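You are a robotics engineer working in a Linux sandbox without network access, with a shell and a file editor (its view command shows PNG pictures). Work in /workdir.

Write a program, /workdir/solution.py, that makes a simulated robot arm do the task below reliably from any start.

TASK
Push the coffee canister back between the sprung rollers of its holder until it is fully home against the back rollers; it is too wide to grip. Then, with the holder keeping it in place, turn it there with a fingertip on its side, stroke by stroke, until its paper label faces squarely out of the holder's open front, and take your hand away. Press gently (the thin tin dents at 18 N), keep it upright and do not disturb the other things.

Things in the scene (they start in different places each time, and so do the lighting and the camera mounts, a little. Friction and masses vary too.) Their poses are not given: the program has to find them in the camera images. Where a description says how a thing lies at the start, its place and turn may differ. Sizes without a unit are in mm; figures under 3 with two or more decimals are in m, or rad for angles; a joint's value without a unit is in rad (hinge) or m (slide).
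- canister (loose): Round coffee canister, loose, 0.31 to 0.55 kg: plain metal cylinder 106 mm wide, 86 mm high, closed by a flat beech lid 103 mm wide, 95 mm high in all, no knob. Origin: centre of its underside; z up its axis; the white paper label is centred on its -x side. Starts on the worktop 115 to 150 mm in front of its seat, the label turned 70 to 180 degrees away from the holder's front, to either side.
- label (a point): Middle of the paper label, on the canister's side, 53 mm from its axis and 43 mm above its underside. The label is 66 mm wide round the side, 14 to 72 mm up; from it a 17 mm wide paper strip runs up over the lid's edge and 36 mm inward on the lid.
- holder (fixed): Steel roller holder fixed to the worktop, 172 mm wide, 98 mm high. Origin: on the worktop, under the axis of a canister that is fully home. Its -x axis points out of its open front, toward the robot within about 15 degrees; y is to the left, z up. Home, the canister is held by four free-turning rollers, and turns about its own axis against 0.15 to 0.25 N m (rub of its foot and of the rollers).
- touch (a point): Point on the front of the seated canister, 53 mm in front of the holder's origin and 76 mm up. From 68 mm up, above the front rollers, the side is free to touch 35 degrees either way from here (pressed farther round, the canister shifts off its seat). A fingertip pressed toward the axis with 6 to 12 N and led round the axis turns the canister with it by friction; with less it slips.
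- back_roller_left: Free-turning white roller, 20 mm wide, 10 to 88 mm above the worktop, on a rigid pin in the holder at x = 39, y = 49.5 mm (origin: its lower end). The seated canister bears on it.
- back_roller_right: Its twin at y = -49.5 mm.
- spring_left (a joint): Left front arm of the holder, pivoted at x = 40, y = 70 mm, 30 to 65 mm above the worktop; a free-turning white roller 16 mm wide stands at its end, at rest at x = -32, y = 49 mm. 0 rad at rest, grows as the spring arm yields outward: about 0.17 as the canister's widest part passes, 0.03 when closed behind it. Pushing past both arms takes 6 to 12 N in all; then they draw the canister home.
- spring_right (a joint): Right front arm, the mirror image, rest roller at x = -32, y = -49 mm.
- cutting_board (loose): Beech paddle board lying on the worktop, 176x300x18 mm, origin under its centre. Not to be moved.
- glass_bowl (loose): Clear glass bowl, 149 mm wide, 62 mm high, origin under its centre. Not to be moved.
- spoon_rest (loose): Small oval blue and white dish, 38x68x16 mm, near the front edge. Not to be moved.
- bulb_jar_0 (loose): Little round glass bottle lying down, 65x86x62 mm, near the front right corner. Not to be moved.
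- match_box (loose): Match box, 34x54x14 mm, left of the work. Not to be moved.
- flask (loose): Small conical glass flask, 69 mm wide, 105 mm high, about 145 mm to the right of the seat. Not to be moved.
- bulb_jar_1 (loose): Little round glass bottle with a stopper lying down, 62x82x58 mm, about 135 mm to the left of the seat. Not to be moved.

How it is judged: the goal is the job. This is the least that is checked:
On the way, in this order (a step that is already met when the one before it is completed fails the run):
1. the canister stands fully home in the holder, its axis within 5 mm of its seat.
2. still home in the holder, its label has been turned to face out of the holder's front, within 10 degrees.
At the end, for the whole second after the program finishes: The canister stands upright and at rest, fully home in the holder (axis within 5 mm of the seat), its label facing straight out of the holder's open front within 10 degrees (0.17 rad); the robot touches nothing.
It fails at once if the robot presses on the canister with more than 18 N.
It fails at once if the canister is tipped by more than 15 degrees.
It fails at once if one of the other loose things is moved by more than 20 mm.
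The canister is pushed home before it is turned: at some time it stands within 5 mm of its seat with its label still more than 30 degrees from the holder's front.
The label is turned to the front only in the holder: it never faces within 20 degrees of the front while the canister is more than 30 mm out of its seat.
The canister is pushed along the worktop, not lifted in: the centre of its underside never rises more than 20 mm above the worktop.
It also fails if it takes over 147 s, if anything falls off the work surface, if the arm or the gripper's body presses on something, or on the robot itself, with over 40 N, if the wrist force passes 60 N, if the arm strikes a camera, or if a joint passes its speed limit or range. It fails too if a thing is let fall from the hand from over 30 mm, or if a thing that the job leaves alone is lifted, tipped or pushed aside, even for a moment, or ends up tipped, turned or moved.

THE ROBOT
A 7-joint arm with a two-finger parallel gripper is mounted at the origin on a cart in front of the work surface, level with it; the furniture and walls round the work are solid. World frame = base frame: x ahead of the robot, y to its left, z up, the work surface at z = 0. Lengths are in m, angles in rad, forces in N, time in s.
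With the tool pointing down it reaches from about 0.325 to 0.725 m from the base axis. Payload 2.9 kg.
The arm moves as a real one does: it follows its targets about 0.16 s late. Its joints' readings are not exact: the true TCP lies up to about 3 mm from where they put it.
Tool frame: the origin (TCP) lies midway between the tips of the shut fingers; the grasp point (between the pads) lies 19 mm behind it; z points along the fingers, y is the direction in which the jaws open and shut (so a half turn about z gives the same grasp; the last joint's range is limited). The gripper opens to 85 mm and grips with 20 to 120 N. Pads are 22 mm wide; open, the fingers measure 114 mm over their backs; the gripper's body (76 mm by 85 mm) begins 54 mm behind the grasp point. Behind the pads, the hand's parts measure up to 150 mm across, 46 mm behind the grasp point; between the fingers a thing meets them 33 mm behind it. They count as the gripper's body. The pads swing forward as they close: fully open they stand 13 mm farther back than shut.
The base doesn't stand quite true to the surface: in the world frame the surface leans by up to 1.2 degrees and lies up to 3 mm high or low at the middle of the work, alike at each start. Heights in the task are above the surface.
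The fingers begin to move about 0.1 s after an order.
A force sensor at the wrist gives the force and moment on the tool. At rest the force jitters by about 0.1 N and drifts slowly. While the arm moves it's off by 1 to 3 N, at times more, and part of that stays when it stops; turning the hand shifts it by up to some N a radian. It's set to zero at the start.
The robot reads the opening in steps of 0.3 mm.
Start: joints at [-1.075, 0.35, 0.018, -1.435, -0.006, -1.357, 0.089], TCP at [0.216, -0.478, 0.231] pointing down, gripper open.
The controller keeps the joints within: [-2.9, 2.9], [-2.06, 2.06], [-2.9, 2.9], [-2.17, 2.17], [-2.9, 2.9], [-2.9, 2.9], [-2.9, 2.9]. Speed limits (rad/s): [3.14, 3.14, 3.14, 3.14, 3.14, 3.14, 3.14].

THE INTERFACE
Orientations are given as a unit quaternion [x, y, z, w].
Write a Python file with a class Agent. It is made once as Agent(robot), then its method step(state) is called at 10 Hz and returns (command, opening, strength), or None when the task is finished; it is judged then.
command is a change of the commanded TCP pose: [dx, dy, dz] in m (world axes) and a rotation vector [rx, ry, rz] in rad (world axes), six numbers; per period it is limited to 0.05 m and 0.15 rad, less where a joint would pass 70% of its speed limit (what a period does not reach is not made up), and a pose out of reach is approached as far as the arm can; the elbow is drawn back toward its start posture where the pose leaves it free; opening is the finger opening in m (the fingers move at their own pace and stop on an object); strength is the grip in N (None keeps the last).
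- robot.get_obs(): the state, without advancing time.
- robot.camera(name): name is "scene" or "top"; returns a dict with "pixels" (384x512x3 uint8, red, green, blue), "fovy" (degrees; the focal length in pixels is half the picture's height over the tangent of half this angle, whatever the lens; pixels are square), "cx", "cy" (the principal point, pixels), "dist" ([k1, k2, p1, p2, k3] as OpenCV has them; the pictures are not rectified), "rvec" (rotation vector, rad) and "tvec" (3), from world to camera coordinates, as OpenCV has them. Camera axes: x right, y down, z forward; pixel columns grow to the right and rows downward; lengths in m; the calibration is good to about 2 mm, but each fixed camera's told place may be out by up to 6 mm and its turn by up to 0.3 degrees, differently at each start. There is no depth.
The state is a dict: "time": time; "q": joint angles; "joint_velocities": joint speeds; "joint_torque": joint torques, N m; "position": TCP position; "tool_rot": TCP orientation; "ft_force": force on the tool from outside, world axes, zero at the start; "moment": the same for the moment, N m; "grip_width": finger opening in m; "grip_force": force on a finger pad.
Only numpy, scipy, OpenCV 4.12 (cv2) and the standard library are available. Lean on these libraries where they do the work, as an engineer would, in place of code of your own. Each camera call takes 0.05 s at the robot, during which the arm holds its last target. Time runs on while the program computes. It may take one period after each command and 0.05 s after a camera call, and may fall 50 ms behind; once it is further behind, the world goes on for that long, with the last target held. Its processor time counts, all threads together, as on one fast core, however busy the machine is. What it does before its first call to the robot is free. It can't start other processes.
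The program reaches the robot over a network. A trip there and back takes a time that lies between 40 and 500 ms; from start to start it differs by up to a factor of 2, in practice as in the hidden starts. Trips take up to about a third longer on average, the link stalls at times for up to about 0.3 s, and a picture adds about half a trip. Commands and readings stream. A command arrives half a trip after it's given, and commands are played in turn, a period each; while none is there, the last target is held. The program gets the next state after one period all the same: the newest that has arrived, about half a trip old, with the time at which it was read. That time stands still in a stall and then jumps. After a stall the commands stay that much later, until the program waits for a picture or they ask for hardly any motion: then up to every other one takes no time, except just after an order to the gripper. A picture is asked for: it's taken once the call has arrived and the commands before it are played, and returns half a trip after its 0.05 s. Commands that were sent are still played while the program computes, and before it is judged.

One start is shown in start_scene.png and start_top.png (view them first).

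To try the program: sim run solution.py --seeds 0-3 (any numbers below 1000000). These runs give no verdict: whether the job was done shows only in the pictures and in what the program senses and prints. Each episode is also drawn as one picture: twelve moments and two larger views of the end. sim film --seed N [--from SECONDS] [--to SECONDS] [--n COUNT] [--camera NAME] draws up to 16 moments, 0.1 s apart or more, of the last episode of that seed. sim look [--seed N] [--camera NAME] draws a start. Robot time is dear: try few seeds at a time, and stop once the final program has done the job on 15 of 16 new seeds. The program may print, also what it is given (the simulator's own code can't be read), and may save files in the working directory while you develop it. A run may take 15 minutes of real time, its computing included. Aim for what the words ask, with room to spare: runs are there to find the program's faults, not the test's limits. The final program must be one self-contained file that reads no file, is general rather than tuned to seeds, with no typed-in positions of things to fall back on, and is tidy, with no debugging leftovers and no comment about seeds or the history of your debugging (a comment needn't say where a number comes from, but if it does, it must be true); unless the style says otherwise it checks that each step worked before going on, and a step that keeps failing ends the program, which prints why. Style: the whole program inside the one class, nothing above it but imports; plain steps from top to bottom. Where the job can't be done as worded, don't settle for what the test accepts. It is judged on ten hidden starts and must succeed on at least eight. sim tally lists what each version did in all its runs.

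View /workdir/start_scene.png

View /workdir/start_top.png

```bash
cd /workdir; ls -la; sim --help; sim run --help; sim look --help; sim film --help; nproc; python3 -c "import cv2,scipy;print(cv2.__version__,scipy.__version__)"
```

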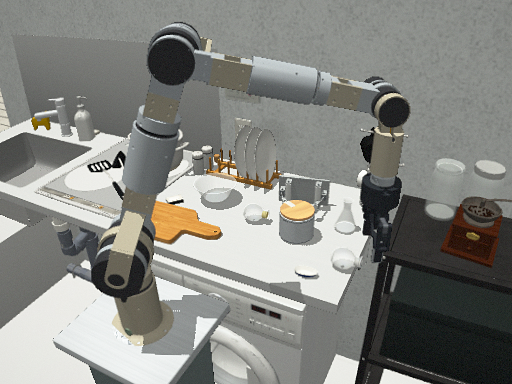

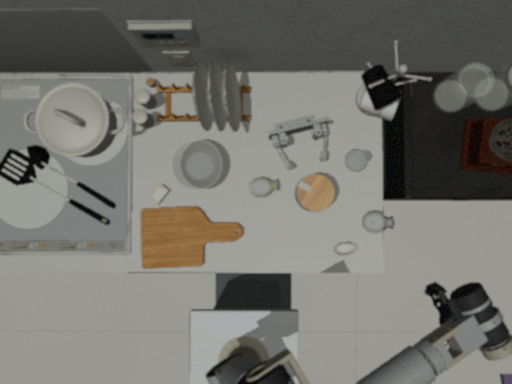

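```text
total 624
drwxr-xr-x  3 agent agent   4096 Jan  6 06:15 .
drwxr-xr-x 23 root  root    4096 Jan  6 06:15 ..
drwxr-xr-x  2 agent agent   4096 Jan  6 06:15 pics
-rw-r--r--  1 agent agent 343687 Jan  1  1970 start_scene.png
-rw-r--r--  1 agent agent 278584 Jan  1  1970 start_top.png
usage: sim [-h] {run,look,film,tally} ...

positional arguments:
  {run,look,film,tally}

options:
  -h, --help            show this help message and exit
usage: sim run [-h] [--seeds SEEDS] [--film] program

positional arguments:
  program

options:
  -h, --help     show this help message and exit
  --seeds SEEDS
  --film
usage: sim look [-h] [--seed SEED] [--camera CAMERA]

options:
  -h, --help       show this help message and exit
  --seed SEED
  --camera CAMERA
usage: sim film [-h] [--seed SEED] [--from START] [--to STOP] [--n N]
                [--camera CAMERA]

options:
  -h, --help       show this help message and exit
  --seed SEED
  --from START
  --to STOP
  --n N
  --camera CAMERA
4
4.12.0 1.16.1
```

```bash
cd /workdir; mkdir -p dev; cat > dev/probe.py <<'E'
import numpy as np, cv2, pickle, time, os
class Agent:
    def __init__(s, robot):
        s.r=robot
    def step(s, st):
        d={n:s.r.camera(n) for n in('scene','top')}
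        d['top2']=s.r.camera('top')
        print(st)
        for n in d: print(n,{k:v for k,v in d[n].items() if k!='pixels'})
        i=0
        while os.path.exists(f'/workdir/dev/p{i}.pkl'): i+=1
        pickle.dump(d,open(f'/workdir/dev/p{i}.pkl','wb'))
        return None
E
time sim run dev/probe.py --seeds 0-5; ls dev pics
```

```text
seed 0: ran (2.93 s)
  peaks (forces smoothed over 0.04 s; joint_speed as a share of its limit): {'wrist_N': 0.97, 'joint_speed': 0.0}
  printed:
    {'time': 0.0, 'q': array([-1.07653724e+00,  3.54879670e-01,  2.23081403e-02, -1.44154239e+00,
           -1.02213019e-03, -1.35560575e+00,  9.09437061e-02]), 'joint_velocities': array([-1.17508631e-03, -2.33943678e-03, -1.08721662e-03,  1.28895862e-03,
           -1.87123060e-04,  9.38232070e-04, -7.53952172e-05]), 'joint_torque': array([-9.26547787e-02, -2.35173984e+01, -1.57503577e+00,  1.23335017e+01,
           -1.16169318e+00, -7.73426447e-02,  1.50073333e-02]), 'position': array([ 0.2180417 , -0.47523531,  0.2255503 ]), 'tool_rot': array([ 0.84018803, -0.54225997, -0.00301959, -0.00539268]), 'ft_force': array([0., 0., 0.]), 'moment': array([-0.00348258, -0.00225266, -0.00523835]), 'grip_force': 0.0, 'grip_width': 0.085536}
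    scene {'fovy': 47.736701154340096, 'cx': 259.3916151611701, 'cy': 194.57545696137657, 'dist': array([-0.12772512,  0.        ,  0.        ,  0.        ,  0.        ]), 'rvec': array([ 1.84439762, -1.17022937,  0.6411056 ]), 'tvec': array([-0.27394749,  0.2775426 ,  1.03863301])}
    top {'fovy': 44.64689185733451, 'cx': 257.0083443528052, 'cy': 186.47578055651977, 'dist': array([0.00837637, 0.        , 0.        , 0.        , 0.        ]), 'rvec': array([ 2.19949428, -2.19302244,  0.07738042]), 'tvec': array([-0.04042173,  0.51688733,  1.35949156])}
    top2 {'fovy': 44.64689185733451, 'cx': 257.0083443528052, 'cy': 186.47578055651977, 'dist': array([0.00837637, 0.        , 0.        , 0.        , 0.        ]), 'rvec': array([ 2.19949428, -2.19302244,  0.07738042]), 'tvec': array([-0.04042173,  0.51688733,  1.35949156])}
seed 1: ran (2.74 s)
  peaks (forces smoothed over 0.04 s; joint_speed as a share of its limit): {'wrist_N': 0.97, 'joint_speed': 0.0}
  printed:
    {'time': 0.0, 'q': array([-1.07651119e+00,  3.54903546e-01,  2.22718077e-02, -1.44156832e+00,
           -1.01477065e-03, -1.35553684e+00,  9.08922112e-02]), 'joint_velocities': array([-1.04860958e-03, -2.01823116e-03,  5.62918037e-04,  2.03718878e-03,
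           -7.85545785e-05,  2.81719074e-04,  1.72395760e-04]), 'joint_torque': array([-9.04699816e-02, -2.35011414e+01, -1.56722046e+00,  1.23528538e+01,
           -1.14721169e+00, -7.10988308e-02,  1.47527930e-02]), 'position': array([ 0.21804429, -0.47524359,  0.22552885]), 'tool_rot': array([ 0.84019936, -0.54224252, -0.00301223, -0.00538622]), 'ft_force': array([0., 0., 0.]), 'moment': array([ 0.00516926, -0.01182702,  0.00349914]), 'grip_force': 0.0, 'grip_width': 0.085536}
    scene {'fovy': 47.736701154340096, 'cx': 259.3916151611701, 'cy': 194.57545696137657, 'dist': array([-0.12772512,  0.        ,  0.        ,  0.        ,  0.        ]), 'rvec': array([ 1.85971355, -1.14249653,  0.65914005]), 'tvec': array([-0.27201313,  0.28914275,  1.01928329])}
    top {'fovy': 44.64689185733451, 'cx': 257.0083443528052, 'cy': 186.47578055651977, 'dist': array([0.00837637, 0.        , 0.        , 0.        , 0.        ]), 'rvec': array([ 2.18990484, -2.23228883,  0.05620431]), 'tvec': array([-0.04757454,  0.48408467,  1.36702188])}
    top2 {'fovy': 44.64689185733451, 'cx': 257.0083443528052, 'cy': 186.47578055651977, 'dist': array([0.00837637, 0.        , 0.        , 0.        , 0.        ]), 'rvec': array([ 2.18990484, -2.23228883,  0.05620431]), 'tvec': array([-0.04757454,  0.48408467,  1.36702188])}
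seed 2: ran (3.27 s)
  peaks (forces smoothed over 0.04 s; joint_speed as a share of its limit): {'wrist_N': 0.97, 'joint_speed': 0.0}
  printed:
    {'time': 0.0, 'q': array([-1.07647612e+00,  3.54904438e-01,  2.22885636e-02, -1.44154482e+00,
           -1.04311526e-03, -1.35551593e+00,  9.09095737e-02]), 'joint_velocities': array([ 2.28978473e-04, -1.67314388e-03,  1.47406733e-04,  6.58414519e-04,
           -1.85324510e-04, -1.59596224e-04, -9.49605235e-05]), 'joint_torque': array([-9.29480606e-02, -2.35160635e+01, -1.59151778e+00,  1.23333243e+01,
           -1.15723941e+00, -7.62393076e-02, -2.57714568e-03]), 'position': array([ 0.21806933, -0.47525186,  0.22553789]), 'tool_rot': array([ 0.84021018, -0.54222602, -0.00299814, -0.00536633]), 'ft_force': array([0., 0., 0.]), 'moment': array([ 0.00130186,  0.00679189, -0.00369912]), 'grip_force': 0.0, 'grip_width': 0.085536}
    scene {'fovy': 47.736701154340096, 'cx': 259.3916151611701, 'cy': 194.57545696137657, 'dist': array([-0.12772512,  0.        ,  0.        ,  0.        ,  0.        ]), 'rvec': array([ 1.8692907 , -1.14313515,  0.66120063]), 'tvec': array([-0.283338  ,  0.27104865,  1.04681495])}
    top {'fovy': 44.64689185733451, 'cx': 257.0083443528052, 'cy': 186.47578055651977, 'dist': array([0.00837637, 0.        , 0.        , 0.        , 0.        ]), 'rvec': array([ 2.16247386, -2.22680201,  0.06939373]), 'tvec': array([-0.03656273,  0.502506  ,  1.38583605])}
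    top2 {'fovy': 44.64689185733451, 'cx': 257.0083443528052, 'cy': 186.47578055651977, 'dist': array([0.00837637, 0.        , 0.        , 0.        , 0.        ]), 'rvec': array([ 2.16247386, -2.22680201,  0.06939373]), 'tvec': array([-0.03656273,  0.502506  ,  1.38583605])}
seed 3: ran (2.68 s)
  peaks (forces smoothed over 0.04 s; joint_speed as a share of its limit): {'wrist_N': 0.97, 'joint_speed': 0.0}
  printed:
    {'time': 0.0, 'q': array([-1.07650139e+00,  3.54899750e-01,  2.22625425e-02, -1.44154778e+00,
           -9.79706606e-04, -1.35555056e+00,  9.09177888e-02]), 'joint_velocities': array([-0.00022249, -0.00150244, -0.0005416 ,  0.00085979, -0.00060435,
           -0.00090105, -0.00020775]), 'joint_torque': array([-7.64430027e-02, -2.35091212e+01, -1.58303019e+00,  1.23184776e+01,
           -1.15766207e+00, -6.68033566e-02,  1.81456913e-02]), 'position': array([ 0.21805554, -0.47524063,  0.22553711]), 'tool_rot': array([ 0.84019061, -0.54225603, -0.00300048, -0.00539744]), 'ft_force': array([0., 0., 0.]), 'moment': array([-0.00344037, -0.00478273, -0.00731362]), 'grip_force': 0.0, 'grip_width': 0.085536}
    scene {'fovy': 47.736701154340096, 'cx': 259.3916151611701, 'cy': 194.57545696137657, 'dist': array([-0.12772512,  0.        ,  0.        ,  0.        ,  0.        ]), 'rvec': array([ 1.88891965, -1.10359224,  0.66961324]), 'tvec': array([-0.27355558,  0.27832103,  1.03926094])}
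    top {'fovy': 44.64689185733451, 'cx': 257.0083443528052, 'cy': 186.47578055651977, 'dist': array([0.00837637, 0.        , 0.        , 0.        , 0.        ]), 'rvec': array([ 2.18912208, -2.21645352,  0.05475141]), 'tvec': array([-0.04615579,  0.49681669,  1.38734948])}
    top2 {'fovy': 44.64689185733451, 'cx': 257.0083443528052, 'cy': 186.47578055651977, 'dist': array([0.00837637, 0.        , 0.        , 0.        , 0.        ]), 'rvec': array([ 2.18912208, -2.21645352,  0.05475141]), 'tvec': array([-0.04615579,  0.49681669,  1.38734948])}
seed 4: ran (3.18 s)
  peaks (forces smoothed over 0.04 s; joint_speed as a share of its limit): {'wrist_N': 0.97, 'joint_speed': 0.0}
  printed:
    {'time': 0.0, 'q': array([-1.07650505e+00,  3.54904643e-01,  2.22812068e-02, -1.44152689e+00,
           -1.00933609e-03, -1.35555234e+00,  9.08612532e-02]), 'joint_velocities': array([-0.00056025, -0.00236531, -0.00076799,  0.00149294, -0.00027264,
           -0.00054805, -0.00020999]), 'joint_torque': array([-8.71139661e-02, -2.35292203e+01, -1.58897102e+00,  1.23363057e+01,
           -1.16505756e+00, -5.48373427e-02, -6.51539364e-03]), 'position': array([ 0.21805874, -0.47525018,  0.22554316]), 'tool_rot': array([ 0.84021149, -0.54222381, -0.00299917, -0.00538428]), 'ft_force': array([0., 0., 0.]), 'moment': array([ 0.01358445, -0.00975692,  0.01458814]), 'grip_force': 0.0, 'grip_width': 0.085536}
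    scene {'fovy': 47.736701154340096, 'cx': 259.3916151611701, 'cy': 194.57545696137657, 'dist': array([-0.12772512,  0.        ,  0.        ,  0.        ,  0.        ]), 'rvec': array([ 1.88186377, -1.15697599,  0.65947437]), 'tvec': array([-0.27691552,  0.28012621,  1.03735437])}
    top {'fovy': 44.64689185733451, 'cx': 257.0083443528052, 'cy': 186.47578055651977, 'dist': array([0.00837637, 0.        , 0.        , 0.        , 0.        ]), 'rvec': array([ 2.16178477, -2.23342019,  0.08680296]), 'tvec': array([-0.04412358,  0.5231994 ,  1.34998062])}
    top2 {'fovy': 44.64689185733451, 'cx': 257.0083443528052, 'cy': 186.47578055651977, 'dist': array([0.00837637, 0.        , 0.        , 0.        , 0.        ]), 'rvec': array([ 2.16178477, -2.23342019,  0.08680296]), 'tvec': array([-0.04412358,  0.5231994 ,  1.34998062])}
seed 5: ran (2.71 s)
  peaks (forces smoothed over 0.04 s; joint_speed as a share of its limit): {'wrist_N': 0.97, 'joint_speed': 0.0}
  printed:
    {'time': 0.0, 'q': array([-1.07649943e+00,  3.54877018e-01,  2.22744326e-02, -1.44158751e+00,
           -1.00438698e-03, -1.35558507e+00,  9.08533625e-02]), 'joint_velocities': array([-0.0007344 , -0.00274791, -0.0001079 ,  0.00127548, -0.00022311,
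           -0.00146564, -0.00071145]), 'joint_torque': array([-8.03332263e-02, -2.35331688e+01, -1.57407125e+00,  1.23109946e+01,
           -1.16799117e+00, -8.02766987e-02,  2.16415553e-02]), 'position': array([ 0.2180427 , -0.47521919,  0.2255351 ]), 'tool_rot': array([ 0.84021312, -0.54222097, -0.00302785, -0.00540039]), 'ft_force': array([0., 0., 0.]), 'moment': array([-0.00114804,  0.00307295,  0.00492596]), 'grip_force': 0.0, 'grip_width': 0.085536}
    scene {'fovy': 47.736701154340096, 'cx': 259.3916151611701, 'cy': 194.57545696137657, 'dist': array([-0.12772512,  0.        ,  0.        ,  0.        ,  0.        ]), 'rvec': array([ 1.83593426, -1.15034427,  0.66738103]), 'tvec': array([-0.26403427,  0.30580827,  1.01510088])}
    top {'fovy': 44.64689185733451, 'cx': 257.0083443528052, 'cy': 186.47578055651977, 'dist': array([0.00837637, 0.        , 0.        , 0.        , 0.        ]), 'rvec': array([ 2.17114436, -2.21404436,  0.08847488]), 'tvec': array([-0.04480804,  0.50695777,  1.37842371])}
    top2 {'fovy': 44.64689185733451, 'cx': 257.0083443528052, 'cy': 186.47578055651977, 'dist': array([0.00837637, 0.        , 0.        , 0.        , 0.        ]), 'rvec': array([ 2.17114436, -2.21404436,  0.08847488]), 'tvec': array([-0.04480804,  0.50695777,  1.37842371])}
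6 run
dev:
p0.pkl
p1.pkl
p2.pkl
p3.pkl
p4.pkl
p5.pkl
probe.py

pics:

real	0m15.607s
user	0m0.027s
sys	0m0.000s
```

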